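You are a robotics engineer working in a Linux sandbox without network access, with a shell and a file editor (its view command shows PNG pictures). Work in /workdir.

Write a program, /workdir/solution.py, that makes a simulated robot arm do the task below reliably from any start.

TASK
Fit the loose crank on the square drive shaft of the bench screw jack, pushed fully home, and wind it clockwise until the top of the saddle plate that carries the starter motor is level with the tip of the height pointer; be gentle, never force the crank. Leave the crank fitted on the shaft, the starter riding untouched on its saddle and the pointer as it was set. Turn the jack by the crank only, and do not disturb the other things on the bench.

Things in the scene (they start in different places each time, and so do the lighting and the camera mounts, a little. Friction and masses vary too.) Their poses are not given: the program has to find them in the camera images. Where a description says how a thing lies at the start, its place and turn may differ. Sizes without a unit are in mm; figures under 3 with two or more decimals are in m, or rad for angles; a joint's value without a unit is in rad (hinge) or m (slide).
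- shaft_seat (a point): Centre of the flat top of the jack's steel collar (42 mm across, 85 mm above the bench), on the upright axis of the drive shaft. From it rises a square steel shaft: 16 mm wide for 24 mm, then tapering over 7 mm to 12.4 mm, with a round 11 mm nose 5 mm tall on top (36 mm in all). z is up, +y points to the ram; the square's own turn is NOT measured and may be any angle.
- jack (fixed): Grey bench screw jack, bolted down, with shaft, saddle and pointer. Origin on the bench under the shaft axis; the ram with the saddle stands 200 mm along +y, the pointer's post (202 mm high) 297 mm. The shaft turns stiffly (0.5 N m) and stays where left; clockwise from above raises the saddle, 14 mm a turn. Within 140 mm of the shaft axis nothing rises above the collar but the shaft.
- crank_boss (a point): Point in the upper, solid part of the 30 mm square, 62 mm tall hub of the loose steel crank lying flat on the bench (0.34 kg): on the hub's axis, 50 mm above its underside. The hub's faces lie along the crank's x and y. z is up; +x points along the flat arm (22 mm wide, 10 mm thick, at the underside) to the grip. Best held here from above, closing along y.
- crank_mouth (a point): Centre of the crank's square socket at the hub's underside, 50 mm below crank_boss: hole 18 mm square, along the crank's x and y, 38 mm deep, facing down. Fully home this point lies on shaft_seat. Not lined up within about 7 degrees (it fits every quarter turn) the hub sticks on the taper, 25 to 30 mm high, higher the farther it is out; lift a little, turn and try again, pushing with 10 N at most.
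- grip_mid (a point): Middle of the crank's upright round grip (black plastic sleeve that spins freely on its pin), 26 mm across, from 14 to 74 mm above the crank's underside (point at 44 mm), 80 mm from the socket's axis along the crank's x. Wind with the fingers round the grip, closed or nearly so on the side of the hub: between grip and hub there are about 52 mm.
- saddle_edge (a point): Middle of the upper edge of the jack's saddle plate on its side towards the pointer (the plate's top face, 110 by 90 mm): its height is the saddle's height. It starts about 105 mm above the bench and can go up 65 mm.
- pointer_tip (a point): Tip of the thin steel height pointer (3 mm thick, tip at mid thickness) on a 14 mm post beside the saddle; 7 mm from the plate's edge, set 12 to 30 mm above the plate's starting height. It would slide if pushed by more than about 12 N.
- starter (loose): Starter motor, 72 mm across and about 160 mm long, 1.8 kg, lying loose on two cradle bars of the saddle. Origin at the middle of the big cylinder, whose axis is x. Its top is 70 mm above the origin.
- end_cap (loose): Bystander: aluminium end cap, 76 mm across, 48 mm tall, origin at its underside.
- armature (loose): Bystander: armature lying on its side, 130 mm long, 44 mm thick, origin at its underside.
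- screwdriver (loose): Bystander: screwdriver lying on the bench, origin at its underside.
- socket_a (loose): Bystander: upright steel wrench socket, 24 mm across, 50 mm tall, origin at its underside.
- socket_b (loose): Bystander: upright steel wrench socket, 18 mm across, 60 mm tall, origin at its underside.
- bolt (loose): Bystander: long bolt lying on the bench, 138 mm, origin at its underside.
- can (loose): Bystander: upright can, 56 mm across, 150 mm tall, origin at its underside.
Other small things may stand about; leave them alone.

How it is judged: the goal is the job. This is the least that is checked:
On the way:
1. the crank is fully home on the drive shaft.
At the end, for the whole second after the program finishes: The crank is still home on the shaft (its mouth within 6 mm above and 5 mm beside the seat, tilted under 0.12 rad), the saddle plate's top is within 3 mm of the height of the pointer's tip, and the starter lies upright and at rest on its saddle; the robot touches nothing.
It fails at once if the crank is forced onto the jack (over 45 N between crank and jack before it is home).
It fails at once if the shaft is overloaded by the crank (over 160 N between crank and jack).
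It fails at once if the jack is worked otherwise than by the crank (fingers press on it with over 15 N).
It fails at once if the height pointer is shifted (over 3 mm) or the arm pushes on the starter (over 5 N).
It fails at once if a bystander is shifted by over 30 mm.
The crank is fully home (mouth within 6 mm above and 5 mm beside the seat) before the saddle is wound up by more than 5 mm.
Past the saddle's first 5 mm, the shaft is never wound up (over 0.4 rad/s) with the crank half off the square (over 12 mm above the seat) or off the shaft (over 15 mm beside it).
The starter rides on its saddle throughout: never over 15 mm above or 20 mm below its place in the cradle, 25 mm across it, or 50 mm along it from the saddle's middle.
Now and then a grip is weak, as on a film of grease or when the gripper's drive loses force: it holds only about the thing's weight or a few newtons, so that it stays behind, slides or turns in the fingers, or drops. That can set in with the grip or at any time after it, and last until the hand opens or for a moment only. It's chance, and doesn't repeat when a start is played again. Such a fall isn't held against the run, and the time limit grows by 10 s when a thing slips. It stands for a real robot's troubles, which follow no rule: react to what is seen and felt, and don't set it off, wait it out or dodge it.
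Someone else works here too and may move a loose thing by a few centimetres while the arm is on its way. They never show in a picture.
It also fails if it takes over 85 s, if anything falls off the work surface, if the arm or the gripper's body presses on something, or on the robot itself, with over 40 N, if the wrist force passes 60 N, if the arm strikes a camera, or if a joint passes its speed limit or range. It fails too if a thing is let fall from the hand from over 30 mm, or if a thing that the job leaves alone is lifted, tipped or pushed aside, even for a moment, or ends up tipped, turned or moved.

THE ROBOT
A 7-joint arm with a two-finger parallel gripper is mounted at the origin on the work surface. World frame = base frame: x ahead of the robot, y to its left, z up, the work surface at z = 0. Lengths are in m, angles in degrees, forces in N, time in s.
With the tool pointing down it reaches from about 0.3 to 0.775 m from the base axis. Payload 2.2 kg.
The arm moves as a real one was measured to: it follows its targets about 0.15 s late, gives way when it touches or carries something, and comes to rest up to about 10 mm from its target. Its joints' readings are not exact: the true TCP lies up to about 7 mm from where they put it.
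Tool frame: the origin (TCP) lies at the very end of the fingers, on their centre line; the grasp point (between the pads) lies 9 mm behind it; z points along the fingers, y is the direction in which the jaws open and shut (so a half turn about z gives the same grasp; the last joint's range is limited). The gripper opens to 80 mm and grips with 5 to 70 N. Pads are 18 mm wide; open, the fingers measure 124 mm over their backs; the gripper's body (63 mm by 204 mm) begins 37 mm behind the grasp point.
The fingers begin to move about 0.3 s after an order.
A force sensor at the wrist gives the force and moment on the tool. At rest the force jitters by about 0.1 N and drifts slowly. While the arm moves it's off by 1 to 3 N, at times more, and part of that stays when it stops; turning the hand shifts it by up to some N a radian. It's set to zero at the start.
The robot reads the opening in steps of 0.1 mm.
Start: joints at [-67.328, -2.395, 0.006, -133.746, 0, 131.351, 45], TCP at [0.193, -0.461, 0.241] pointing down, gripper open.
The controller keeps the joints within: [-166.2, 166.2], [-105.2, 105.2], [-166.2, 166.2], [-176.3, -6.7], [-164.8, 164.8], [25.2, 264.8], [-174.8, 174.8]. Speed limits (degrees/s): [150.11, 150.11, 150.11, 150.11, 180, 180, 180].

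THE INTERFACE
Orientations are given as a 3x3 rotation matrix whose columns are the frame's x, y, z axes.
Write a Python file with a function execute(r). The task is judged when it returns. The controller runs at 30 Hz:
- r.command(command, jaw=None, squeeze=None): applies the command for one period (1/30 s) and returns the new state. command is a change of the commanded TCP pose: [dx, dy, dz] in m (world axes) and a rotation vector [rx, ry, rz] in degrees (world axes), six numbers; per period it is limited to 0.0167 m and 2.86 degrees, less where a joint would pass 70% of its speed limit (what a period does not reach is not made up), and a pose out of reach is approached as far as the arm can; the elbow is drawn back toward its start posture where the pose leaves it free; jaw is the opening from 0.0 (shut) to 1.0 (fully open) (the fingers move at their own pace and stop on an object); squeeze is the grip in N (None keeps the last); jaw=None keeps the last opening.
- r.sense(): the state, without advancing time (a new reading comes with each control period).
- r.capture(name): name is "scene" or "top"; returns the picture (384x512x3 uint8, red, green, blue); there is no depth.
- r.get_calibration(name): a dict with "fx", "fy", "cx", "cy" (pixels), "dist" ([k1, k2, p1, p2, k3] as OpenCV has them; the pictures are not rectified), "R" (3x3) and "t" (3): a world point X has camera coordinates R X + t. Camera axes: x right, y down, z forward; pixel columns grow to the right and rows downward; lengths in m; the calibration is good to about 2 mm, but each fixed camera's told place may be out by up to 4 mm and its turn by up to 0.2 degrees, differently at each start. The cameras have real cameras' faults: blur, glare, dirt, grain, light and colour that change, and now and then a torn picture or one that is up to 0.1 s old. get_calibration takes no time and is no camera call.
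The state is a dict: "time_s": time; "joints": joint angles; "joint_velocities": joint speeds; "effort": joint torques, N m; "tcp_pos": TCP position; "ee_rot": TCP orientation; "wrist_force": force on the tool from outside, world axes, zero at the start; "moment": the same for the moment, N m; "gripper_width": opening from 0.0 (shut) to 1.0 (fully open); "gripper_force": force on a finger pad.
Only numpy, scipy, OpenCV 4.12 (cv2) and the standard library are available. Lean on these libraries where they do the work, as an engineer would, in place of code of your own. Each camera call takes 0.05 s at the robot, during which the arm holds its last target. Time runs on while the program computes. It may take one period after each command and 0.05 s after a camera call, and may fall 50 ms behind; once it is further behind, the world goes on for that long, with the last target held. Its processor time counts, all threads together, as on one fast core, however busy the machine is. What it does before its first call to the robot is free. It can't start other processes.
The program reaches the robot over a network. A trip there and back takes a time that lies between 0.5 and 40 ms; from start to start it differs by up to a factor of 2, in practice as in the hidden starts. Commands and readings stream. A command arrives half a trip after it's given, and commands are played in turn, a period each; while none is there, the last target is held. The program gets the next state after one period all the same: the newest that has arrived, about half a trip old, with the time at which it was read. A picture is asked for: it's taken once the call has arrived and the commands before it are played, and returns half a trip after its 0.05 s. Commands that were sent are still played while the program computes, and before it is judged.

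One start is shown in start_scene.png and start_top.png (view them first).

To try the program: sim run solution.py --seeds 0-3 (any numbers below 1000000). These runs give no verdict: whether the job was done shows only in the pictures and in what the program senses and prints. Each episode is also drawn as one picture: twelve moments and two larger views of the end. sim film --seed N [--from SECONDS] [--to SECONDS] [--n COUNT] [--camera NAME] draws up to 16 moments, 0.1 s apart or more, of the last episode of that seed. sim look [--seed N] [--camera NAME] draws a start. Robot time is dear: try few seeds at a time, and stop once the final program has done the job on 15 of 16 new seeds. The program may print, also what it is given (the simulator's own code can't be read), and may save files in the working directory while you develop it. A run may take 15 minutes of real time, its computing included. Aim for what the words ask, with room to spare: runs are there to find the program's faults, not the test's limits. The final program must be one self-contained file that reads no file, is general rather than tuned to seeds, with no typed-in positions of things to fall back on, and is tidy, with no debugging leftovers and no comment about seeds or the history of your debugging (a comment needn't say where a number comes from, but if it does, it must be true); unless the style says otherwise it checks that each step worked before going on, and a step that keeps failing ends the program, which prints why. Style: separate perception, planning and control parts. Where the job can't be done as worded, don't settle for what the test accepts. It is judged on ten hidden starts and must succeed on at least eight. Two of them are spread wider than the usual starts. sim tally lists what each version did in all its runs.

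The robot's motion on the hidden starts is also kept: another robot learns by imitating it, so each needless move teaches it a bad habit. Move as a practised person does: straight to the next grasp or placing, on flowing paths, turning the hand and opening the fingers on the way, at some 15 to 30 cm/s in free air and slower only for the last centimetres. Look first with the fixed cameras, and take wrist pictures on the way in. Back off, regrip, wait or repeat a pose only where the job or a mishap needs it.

View /workdir/start_scene.png

View /workdir/start_top.png

```bash
cd /workdir; ls -la; sim --help; sim run --help; sim look --help; sim film --help; nproc; python3 -c "import cv2, scipy, numpy; print(cv2.__version__, scipy.__version__, numpy.__version__)"; python3 -c "import matplotlib"
```

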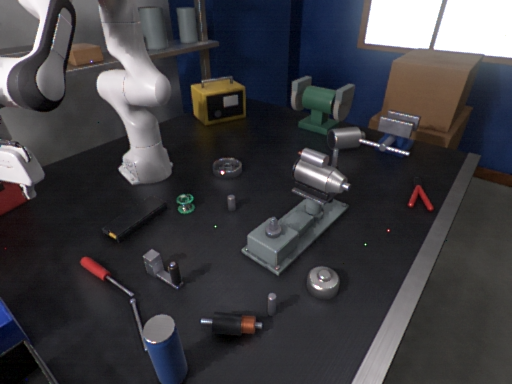

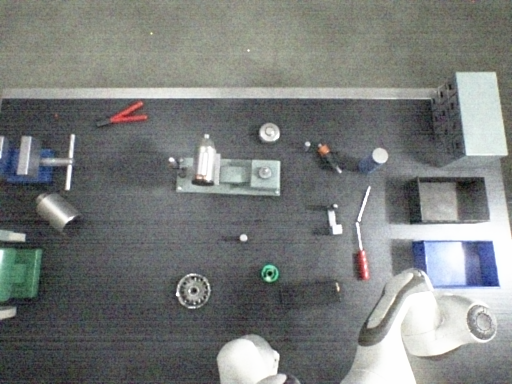

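```text
total 588
drwxr-xr-x  3 agent agent   4096 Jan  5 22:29 .
drwxr-xr-x 23 root  root    4096 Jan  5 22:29 ..
drwxr-xr-x  2 agent agent   4096 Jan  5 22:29 pics
-rw-r--r--  1 agent agent 249242 Jan  1  1970 start_scene.png
-rw-r--r--  1 agent agent 336877 Jan  1  1970 start_top.png
usage: sim [-h] {run,look,film,tally} ...

positional arguments:
  {run,look,film,tally}

options:
  -h, --help            show this help message and exit
usage: sim run [-h] [--seeds SEEDS] [--film] program

positional arguments:
  program

options:
  -h, --help     show this help message and exit
  --seeds SEEDS
  --film
usage: sim look [-h] [--seed SEED] [--camera CAMERA]

options:
  -h, --help       show this help message and exit
  --seed SEED
  --camera CAMERA
usage: sim film [-h] [--seed SEED] [--from START] [--to STOP] [--n N]
                [--camera CAMERA]

options:
  -h, --help       show this help message and exit
  --seed SEED
  --from START
  --to STOP
  --n N
  --camera CAMERA
4
4.12.0 1.16.1 2.3.5
Traceback (most recent call last):
  File "<string>", line 1, in <module>
    import matplotlib
ModuleNotFoundError: No module named 'matplotlib'
```

```bash
cd /workdir; mkdir -p data; cat > cap.py <<'E'
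import numpy as np, pickle, time, os
def execute(r):
    d={'cal':{n:r.get_calibration(n) for n in('scene','top')},'s':r.sense()}
    d['scene']=[];d['top']=[]
    for i in range(6):
        for n in('scene','top'): d[n].append(r.capture(n))
    print(r.sense()['time_s'])
    k=len(os.listdir('/workdir/data'))
    name='/workdir/data/c_%d.pkl'%(abs(int(d['cal']['top']['t'][0]*1e7)))
    pickle.dump(d,open(name,'wb'))
    print(name)
    print(d['cal'],d['s'])
E
time sim run cap.py --seeds 0-1; time sim look --seed 2; ls pics data
```

```text
seed 0: ran (2.18 s)
  peaks (forces smoothed over 0.04 s; joint_speed as a share of its limit): {'wrist_N': 0.09, 'joint_speed': 0.0}
  printed:
    0.875
    /workdir/data/c_9443.pkl
    {'scene': {'fx': 313.44800000000004, 'fy': 313.03200000000004, 'cx': 255.484, 'cy': 190.44400000000002, 'dist': array([-0.05131,  0.06301, -0.00028,  0.00131, -0.0217 ]), 'R': array([[ 0.78812516,  0.61551301,  0.00157088],
           [ 0.36612401, -0.46674384, -0.80504869],
           [-0.49478475,  0.63505426, -0.59320666]]), 't': array([-0.41925478, -0.10787598,  1.2238972 ])}, 'top': {'fx': 351.616, 'fy': 351.616, 'cx': 255.5, 'cy': 191.5, 'dist': array([-0.05,  0.06,  0.  ,  0.  ,  0.  ]), 'R': array([[-0.02421305, -0.99970462, -0.00209597],
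           [-0.97791114,  0.02412051, -0.20762468],
           [ 0.20761391, -0.00297755, -0.97820632]]), 't': array([9.44371478e-04, 5.52556805e-01, 1.14070965e+00])}} {'time_s': 0.0, 'joints': array([-6.73298254e+01, -2.44688420e+00,  8.70763049e-03, -1.33912864e+02,
           -9.96130460e-06,  1.31331287e+02,  4.50030293e+01]), 'joint_velocities': array([-0.08552677, -0.07303409, -0.07467068, -0.06182839,  0.03112127,
            0.12300039,  0.02248376]), 'effort': array([-1.11715826e-02, -2.69435946e+01, -3.87587073e-02,  2.13175862e+01,
            4.66110537e-01,  2.44691765e+00,  4.93382181e-02]), 'tcp_pos': array([ 0.19231878, -0.46023102,  0.24037381]), 'ee_rot': array([[ 3.85515040e-01, -9.22701101e-01, -9.12506638e-04],
           [-9.22698557e-01, -3.85516119e-01,  2.16651182e-03],
           [-2.35082886e-03,  6.74566871e-06, -9.99997237e-01]]), 'wrist_force': array([0., 0., 0.]), 'moment': array([-0.00345562, -0.00223522, -0.0051978 ]), 'gripper_force': 0.0, 'gripper_width': 1.0006211180124223}
seed 1: ran (2.35 s)
  peaks (forces smoothed over 0.04 s; joint_speed as a share of its limit): {'wrist_N': 0.09, 'joint_speed': 0.0}
  printed:
    1.0333
    /workdir/data/c_228275.pkl
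    {'scene': {'fx': 313.44800000000004, 'fy': 313.03200000000004, 'cx': 255.484, 'cy': 190.44400000000002, 'dist': array([-0.05131,  0.06301, -0.00028,  0.00131, -0.0217 ]), 'R': array([[ 0.79905239,  0.60121658,  0.00734167],
           [ 0.3378331 , -0.43883246, -0.8326433 ],
           [-0.4973772 ,  0.66780588, -0.55376099]]), 't': array([-0.42979635, -0.0873883 ,  1.21530023])}, 'top': {'fx': 351.616, 'fy': 351.616, 'cx': 255.5, 'cy': 191.5, 'dist': array([-0.05,  0.06,  0.  ,  0.  ,  0.  ]), 'R': array([[-4.02471044e-02, -9.99155387e-01, -8.28754655e-03],
           [-9.75730757e-01,  4.10875628e-02, -2.15084407e-01],
           [ 2.15243259e-01, -5.70110516e-04, -9.76560297e-01]]), 't': array([0.02282756, 0.55102728, 1.16174764])}} {'time_s': 0.0, 'joints': array([-6.73279470e+01, -2.44516275e+00,  6.08806374e-03, -1.33914734e+02,
            5.20657744e-04,  1.31336256e+02,  4.49993166e+01]), 'joint_velocities': array([-0.07375727, -0.04314376,  0.0788854 ,  0.00779944,  0.04122429,
            0.06190746,  0.04554237]), 'effort': array([-9.68964650e-03, -2.69325676e+01, -3.34576207e-02,  2.13307126e+01,
            4.75933260e-01,  2.45115280e+00,  4.91655647e-02]), 'tcp_pos': array([ 0.192315  , -0.46023564,  0.24035238]), 'ee_rot': array([[ 3.85557315e-01, -9.22683454e-01, -8.94990874e-04],
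           [-9.22680954e-01, -3.85558353e-01,  2.14777911e-03],
           [-2.32679146e-03, -2.30091246e-06, -9.99997293e-01]]), 'wrist_force': array([0., 0., 0.]), 'moment': array([ 0.00512924, -0.01173546,  0.00347205]), 'gripper_force': 0.0, 'gripper_width': 1.0006211180124223}
2 run
picture: /workdir/pics/look_1.png
data:
c_228275.pkl
c_9443.pkl

pics:
look_1.png

real	0m6.720s
user	0m0.029s
sys	0m0.004s

real	0m2.495s
user	0m0.029s
sys	0m0.008s
```

View /workdir/pics/look_1.png

```bash
cd /workdir; cat > v.py <<'E'
import pickle,cv2,numpy as np,sys
d=pickle.load(open('data/c_9443.pkl','rb'))
for n in('scene','top'):
    m=np.mean(d[n],0).astype(np.uint8)
    cv2.imwrite(f'/tmp/{n}.png',cv2.resize(m[...,::-1],None,fx=3,fy=3,interpolation=cv2.INTER_CUBIC))
    c=d['cal'][n];print(-c['R'].T@c['t'])
    print(np.std(np.array(d[n],float),0).mean())
E
python3 v.py
```

View /tmp/scene.png

View /tmp/top.png

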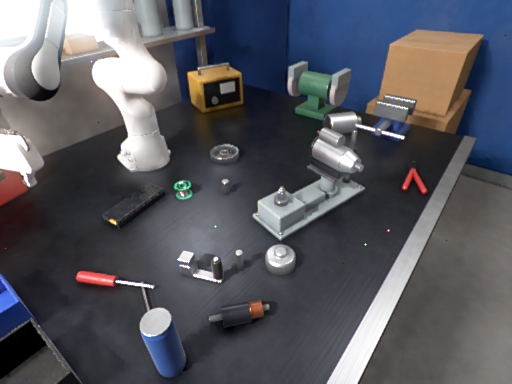

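```text
[ 0.97548689 -0.56953481  0.63983715]
12.202225987531737
[ 0.30354713 -0.00898734  1.2305758 ]
2.1981054182839985
```

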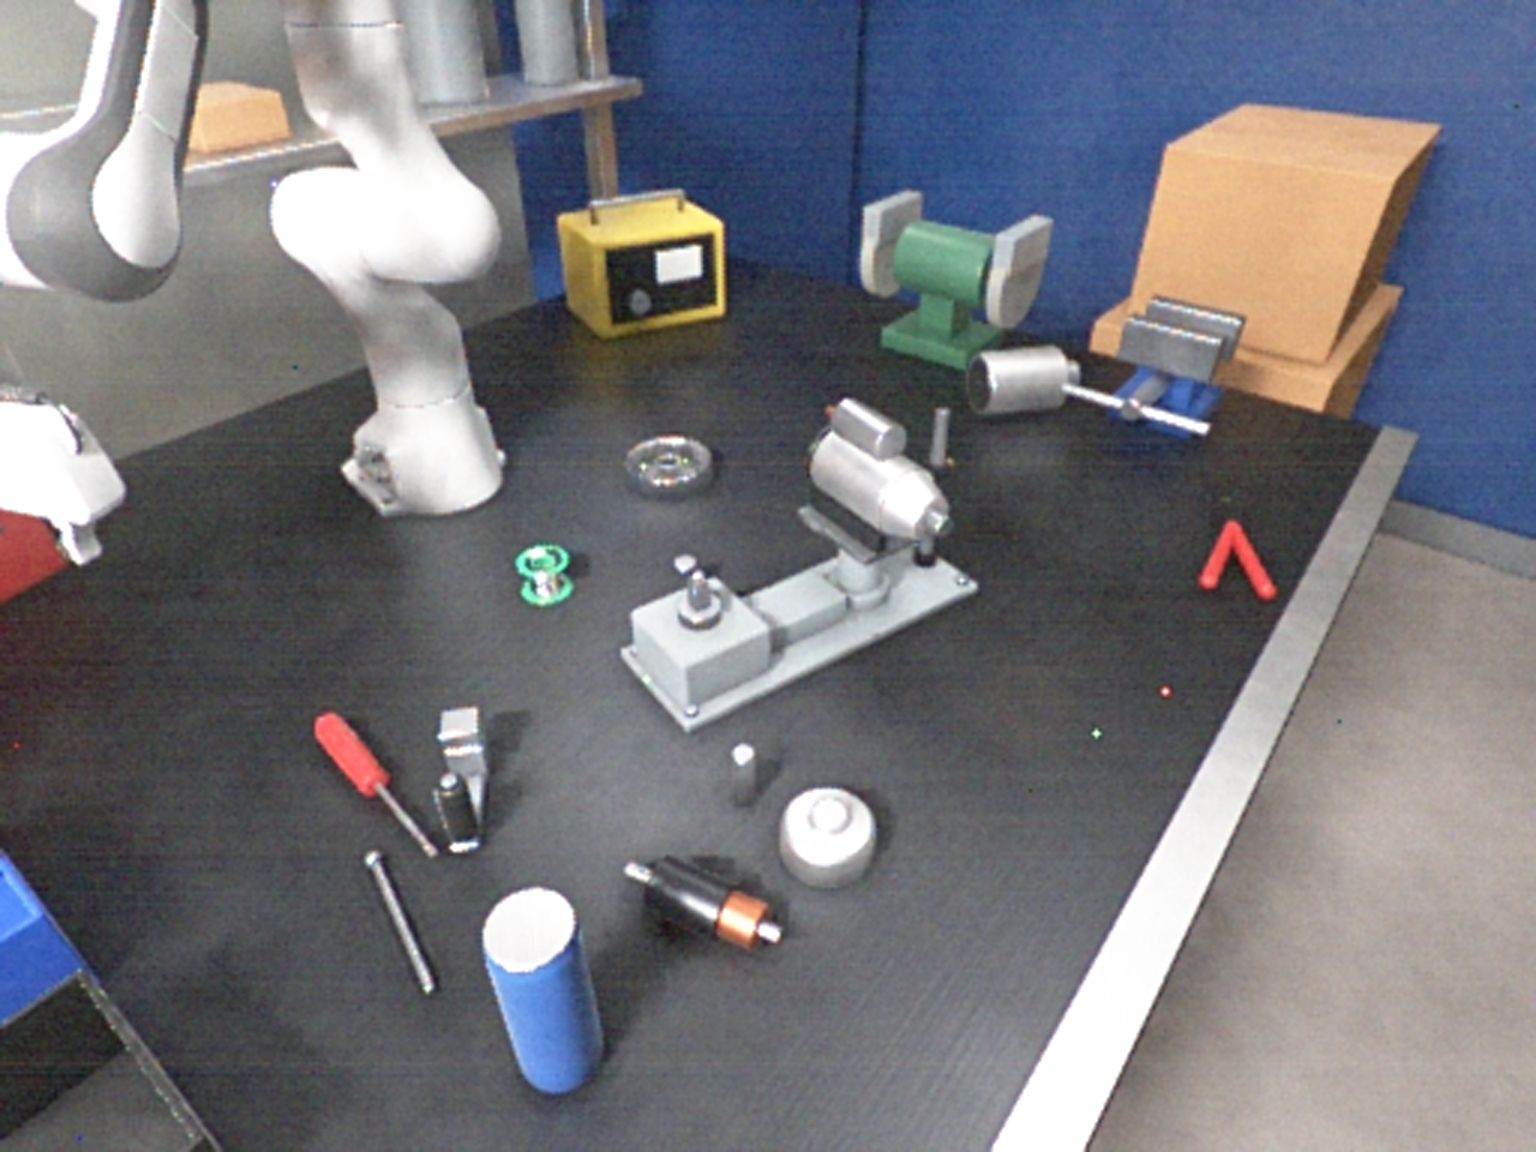

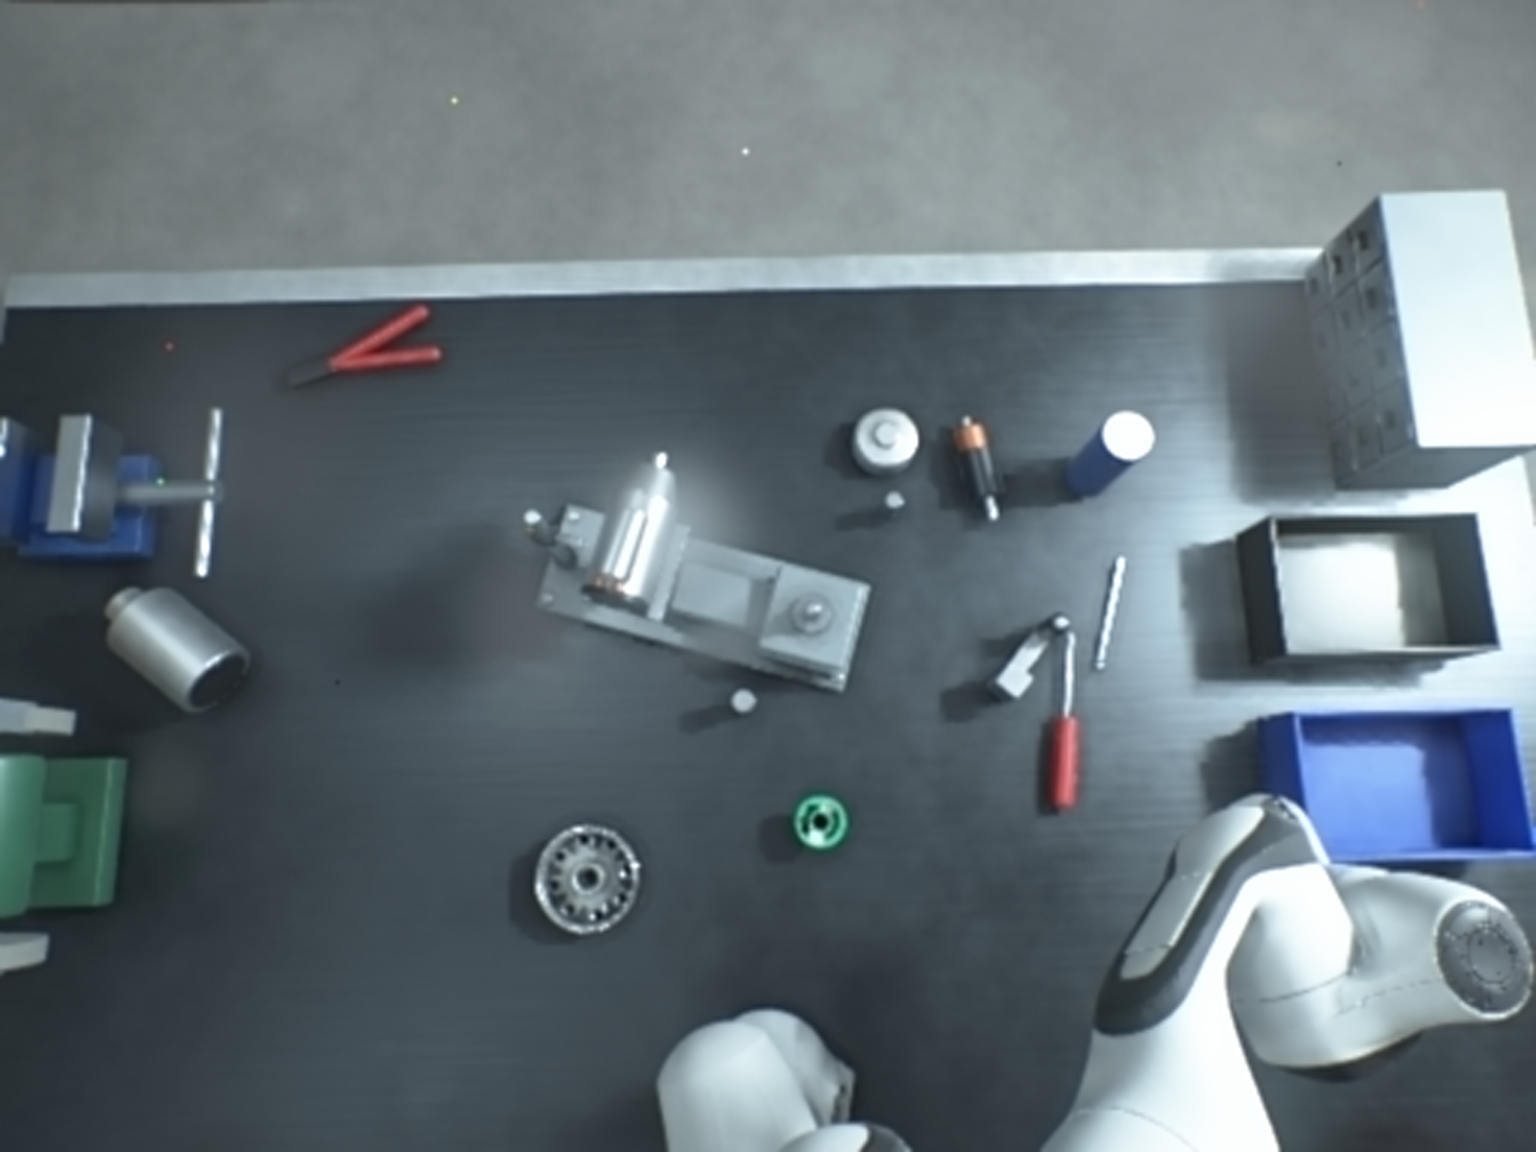

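```bash
cd /workdir; rm data/*; cat > cap.py <<'E'
import numpy as np, pickle, time, os
def execute(r):
    d={'cal':{n:r.get_calibration(n) for n in('scene','top')},'s':r.sense()}
    d['scene']=[];d['top']=[]
    for i in range(6):
        for n in('scene','top'): d[n].append(r.capture(n))
    name='/workdir/data/c_%d.pkl'%(abs(int(d['cal']['top']['t'][0]*1e7)))
    pickle.dump(d,open(name,'wb'))
    print(name)
E
cat > grab.sh <<'E'
sim run cap.py --seeds $1 | awk '/^seed/{s=$2; sub(":","",s)} /pkl/{system("mv " $1 " /workdir/data/s" s ".pkl")}'
E
bash grab.sh 0-11; ls data
cat > v.py <<'E'
import pickle,cv2,numpy as np,sys
def sheet(n,box,seeds,z,cols,out):
    T=[]
    for s in seeds:
        d=pickle.load(open(f'data/s{s}.pkl','rb'))
        m=np.mean(d[n],0).astype(np.uint8)[box[1]:box[3],box[0]:box[2]]
        t=cv2.resize(m[...,::-1],None,fx=z,fy=z,interpolation=cv2.INTER_CUBIC)
        cv2.putText(t,str(s),(3,15),0,.6,(0,255,255),1);T.append(t)
    cv2.imwrite(out,np.vstack([np.hstack(T[i:i+cols]) for i in range(0,len(T),cols)]))
if __name__=='__main__':
    sheet('scene',(200,100,390,270),range(12),2.5,4,'/tmp/a.png')
    sheet('top',(140,120,400,280),range(12),2.4,3,'/tmp/b.png')
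E
python3 v.py
```

View /tmp/a.png

View /tmp/b.png

```text
s0.pkl
s1.pkl
s10.pkl
s11.pkl
s2.pkl
s3.pkl
s4.pkl
s5.pkl
s6.pkl
s7.pkl
s8.pkl
s9.pkl
```

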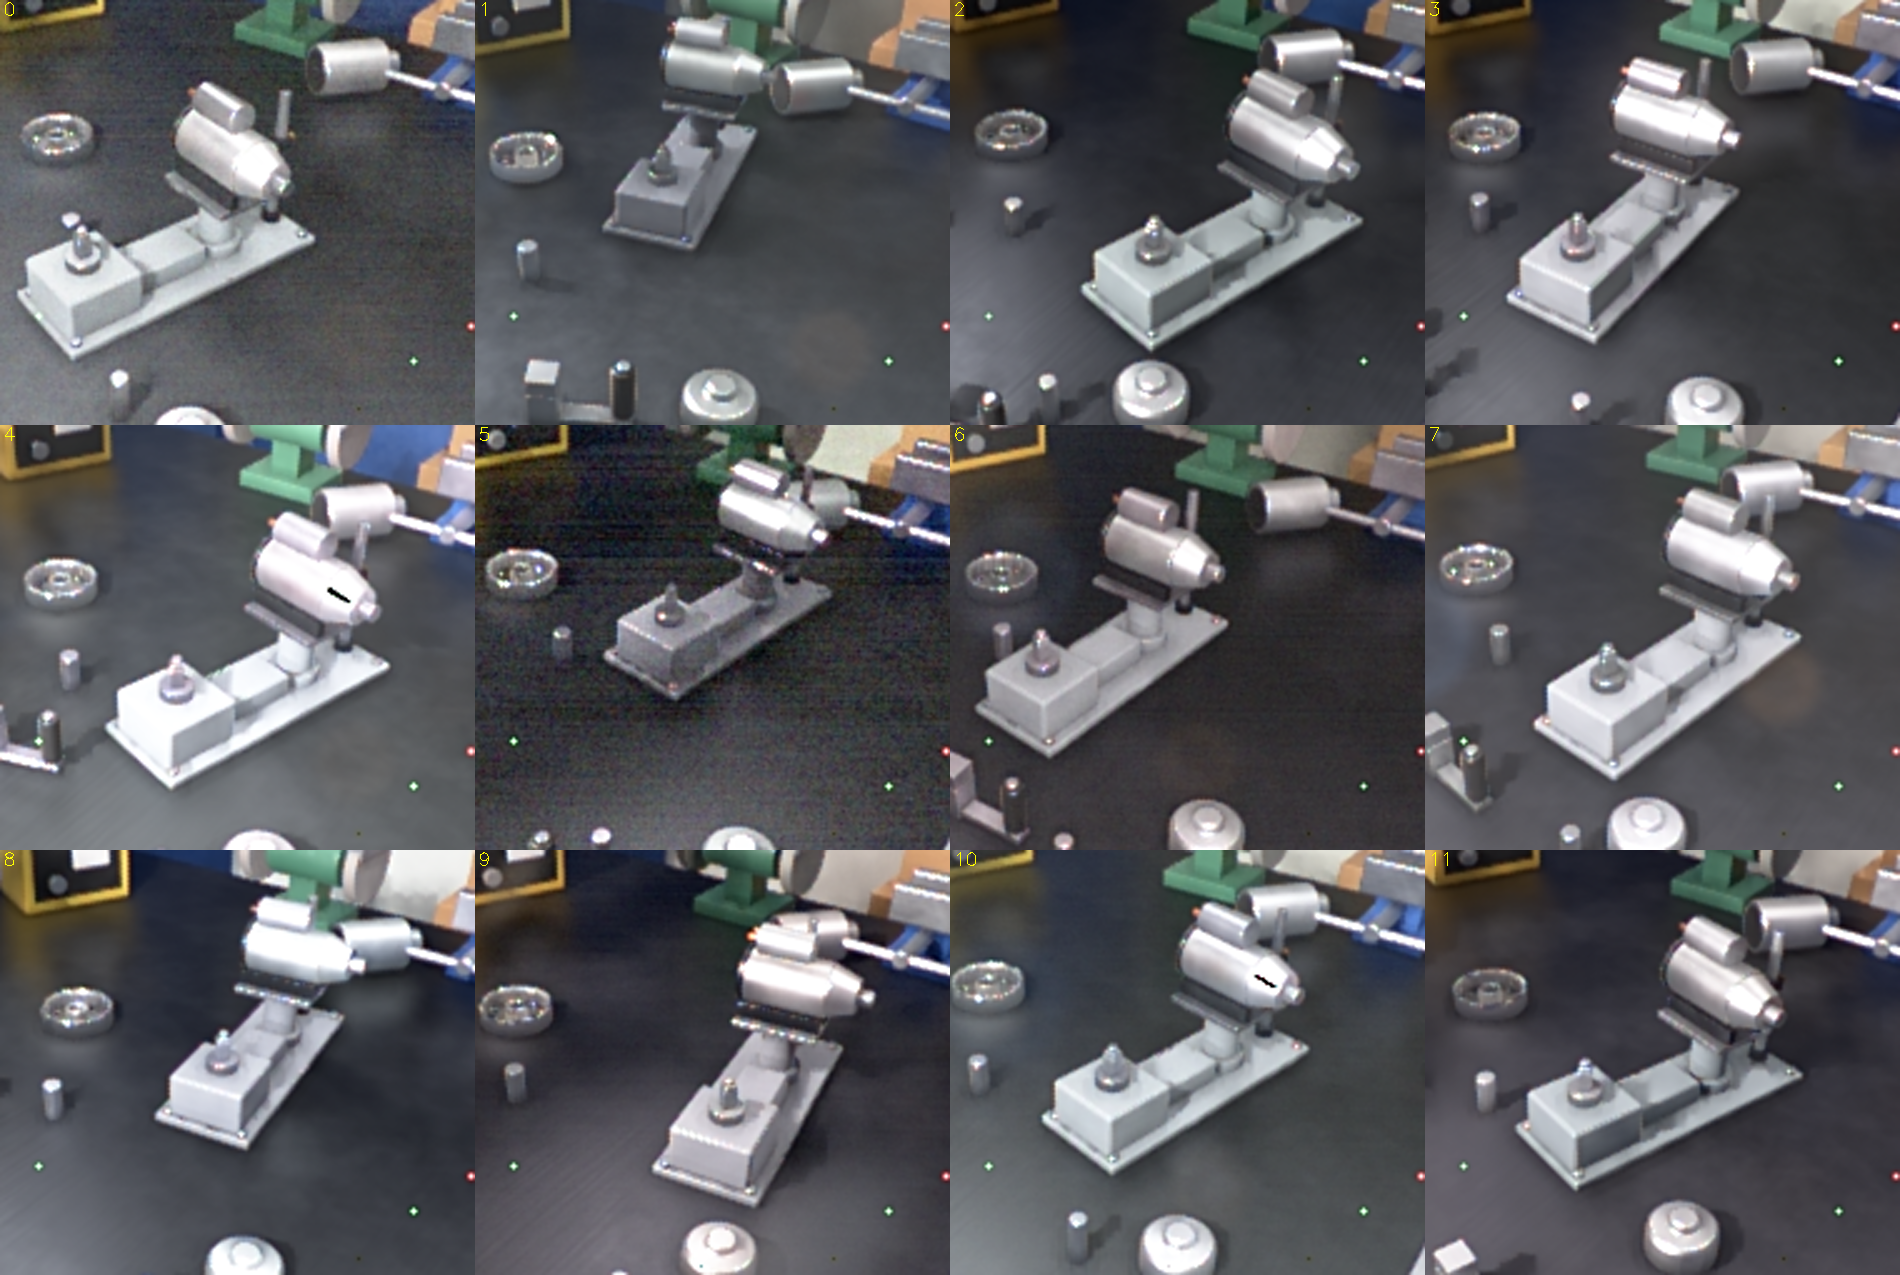

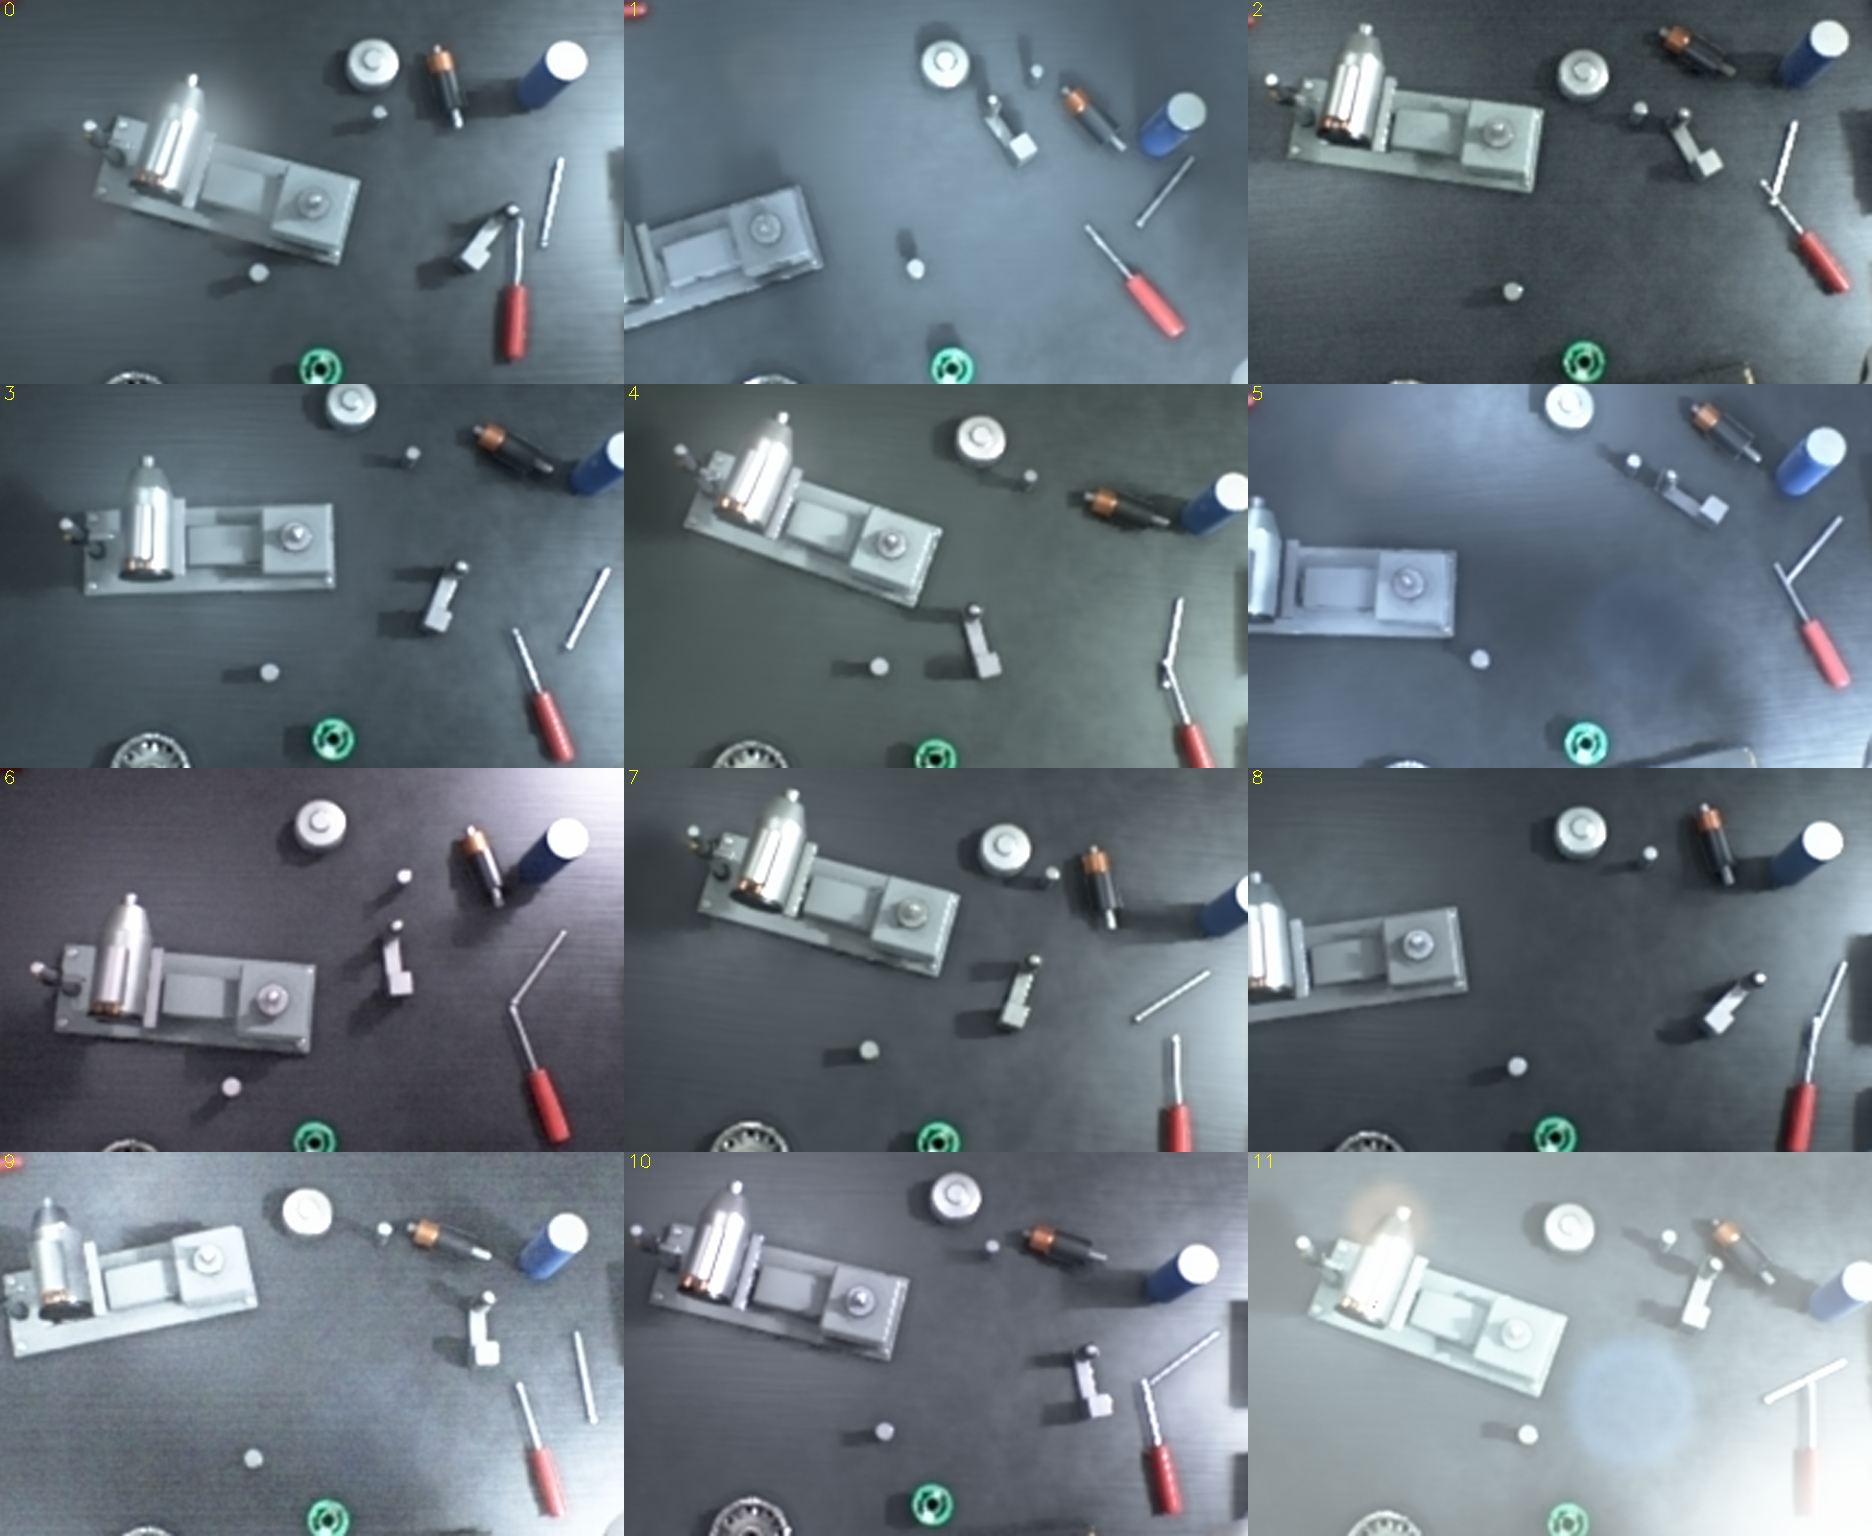

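```bash
cd /workdir; sim look --seed 0 --camera top; sim film --seed 0 --n 1; sim film --seed 0 --n 1 --camera top; ls -la pics; cat > v2.py <<'E'
import pickle,cv2,numpy as np,sys
C={0:(182,176),2:(155,156),3:(172,182),4:(169,152),6:(161,206),7:(174,151),10:(150,155),11:(168,162)}
T=[]
for s,(x,y) in C.items():
    d=pickle.load(open(f'data/s{s}.pkl','rb'))
    m=np.mean(d['top'],0)[y-16:y+16,x-14:x+22]
    m=np.clip((m-m.min())/(np.percentile(m,90)-m.min())*255,0,255).astype(np.uint8)
    t=cv2.resize(m[...,::-1],None,fx=13,fy=13,interpolation=cv2.INTER_LANCZOS4)
    cv2.putText(t,str(s),(3,15),0,.6,(0,255,255),1);T.append(t)
cv2.imwrite('/tmp/a.png',np.vstack([np.hstack(T[i:i+4]) for i in range(0,len(T),4)]))
E
python3 v2.py
```

View /tmp/a.png

```text
picture: /workdir/pics/look_2.png
picture: /workdir/pics/part_0_0.png
picture: /workdir/pics/part_1_0.png
total 1244
drwxr-xr-x 2 agent agent   4096 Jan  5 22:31 .
drwxr-xr-x 4 agent agent   4096 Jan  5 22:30 ..
-rw-r--r-- 1 agent agent 228774 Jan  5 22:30 look_1.png
-rw-r--r-- 1 agent agent 204915 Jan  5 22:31 look_2.png
-rw-r--r-- 1 agent agent 411539 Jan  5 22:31 part_0_0.png
-rw-r--r-- 1 agent agent 411063 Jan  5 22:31 part_1_0.png
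```

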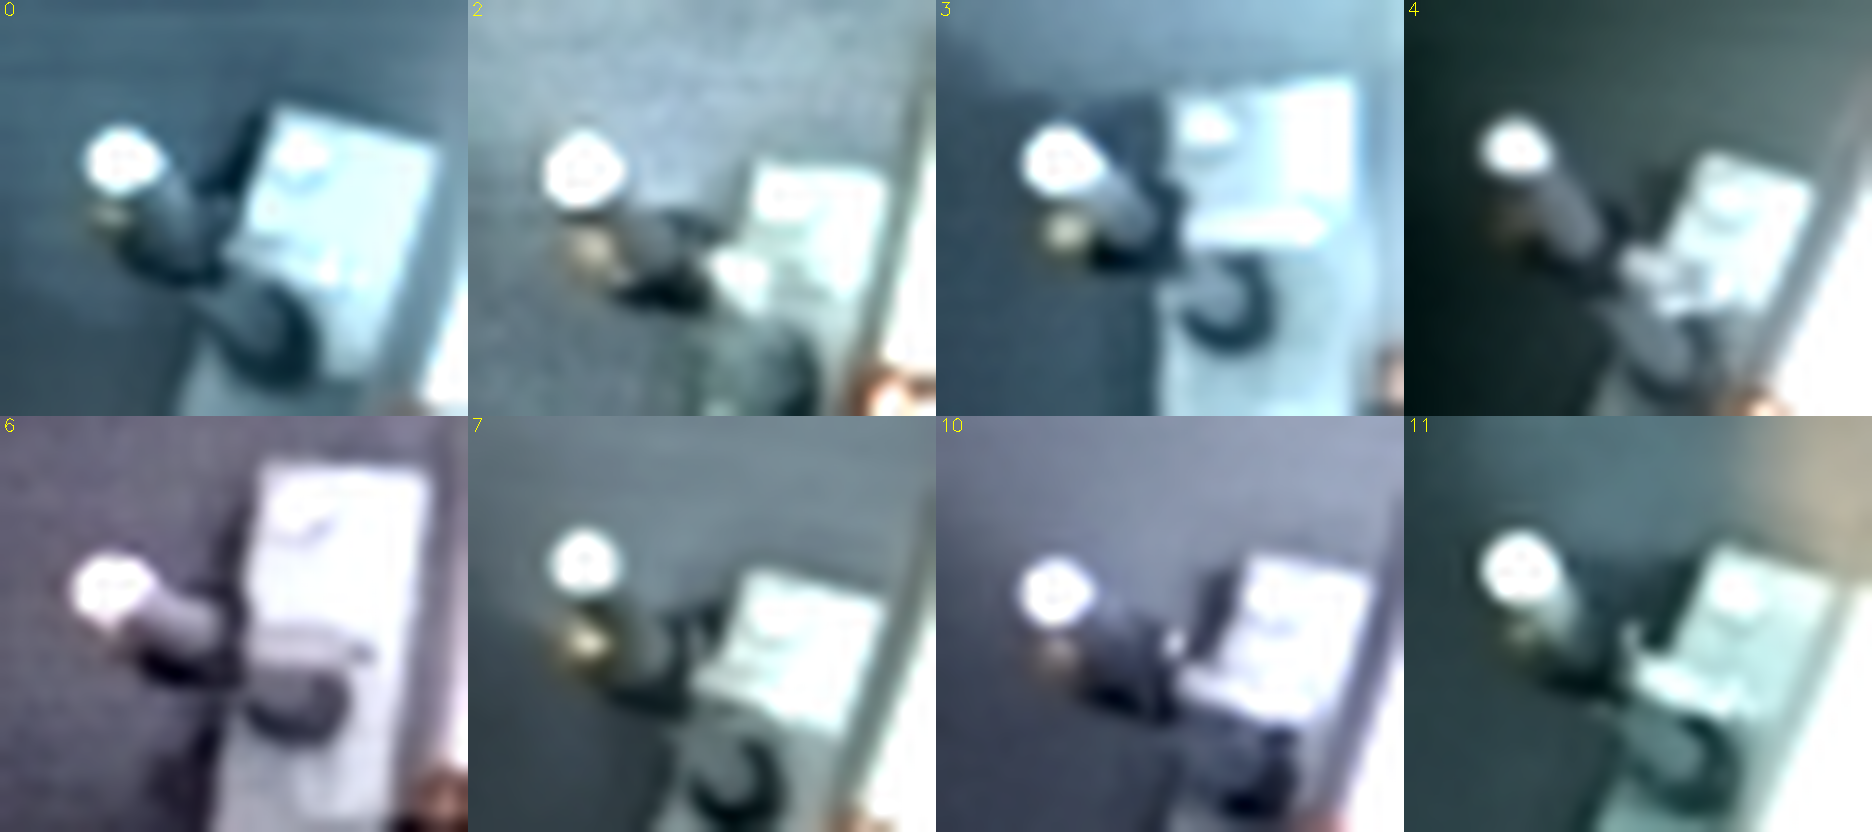

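View /workdir/pics/part_0_0.png

View /workdir/pics/part_1_0.png

```bash
cd /workdir; sim run cap.py --seeds 0 --film; rm data/c_*; ls pics; python3 -c "
import cv2,glob
for f in glob.glob('pics/*'): print(f,cv2.imread(f).shape)"
```

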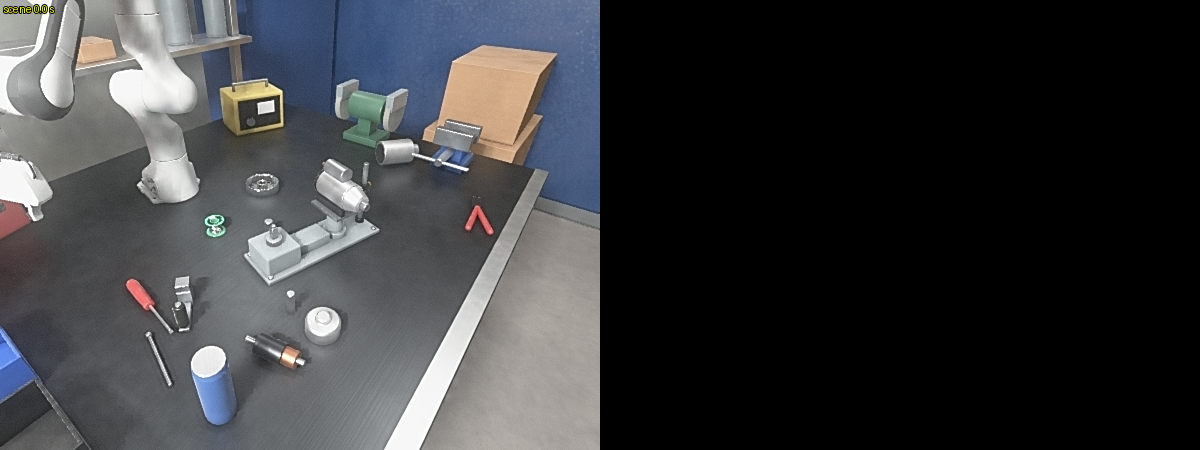

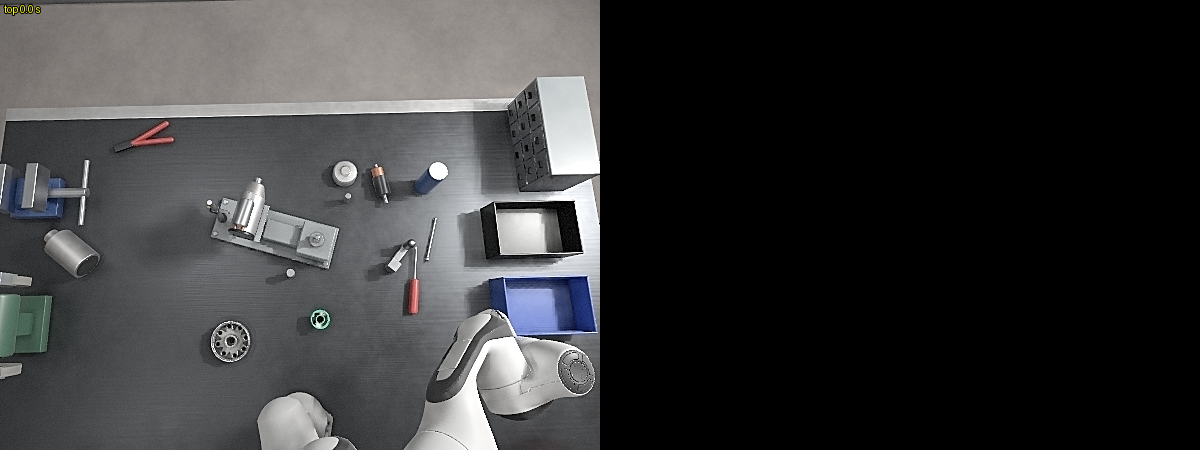

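```text
seed 0: ran (2.18 s)
  peaks (forces smoothed over 0.04 s; joint_speed as a share of its limit): {'wrist_N': 0.09, 'joint_speed': 0.0}
  printed:
    /workdir/data/c_9443.pkl
1 run
look_1.png
look_2.png
part_0_0.png
part_1_0.png
pics/part_0_0.png (450, 1200, 3)
pics/look_1.png (384, 512, 3)
pics/look_2.png (384, 512, 3)
pics/part_1_0.png (450, 1200, 3)
```

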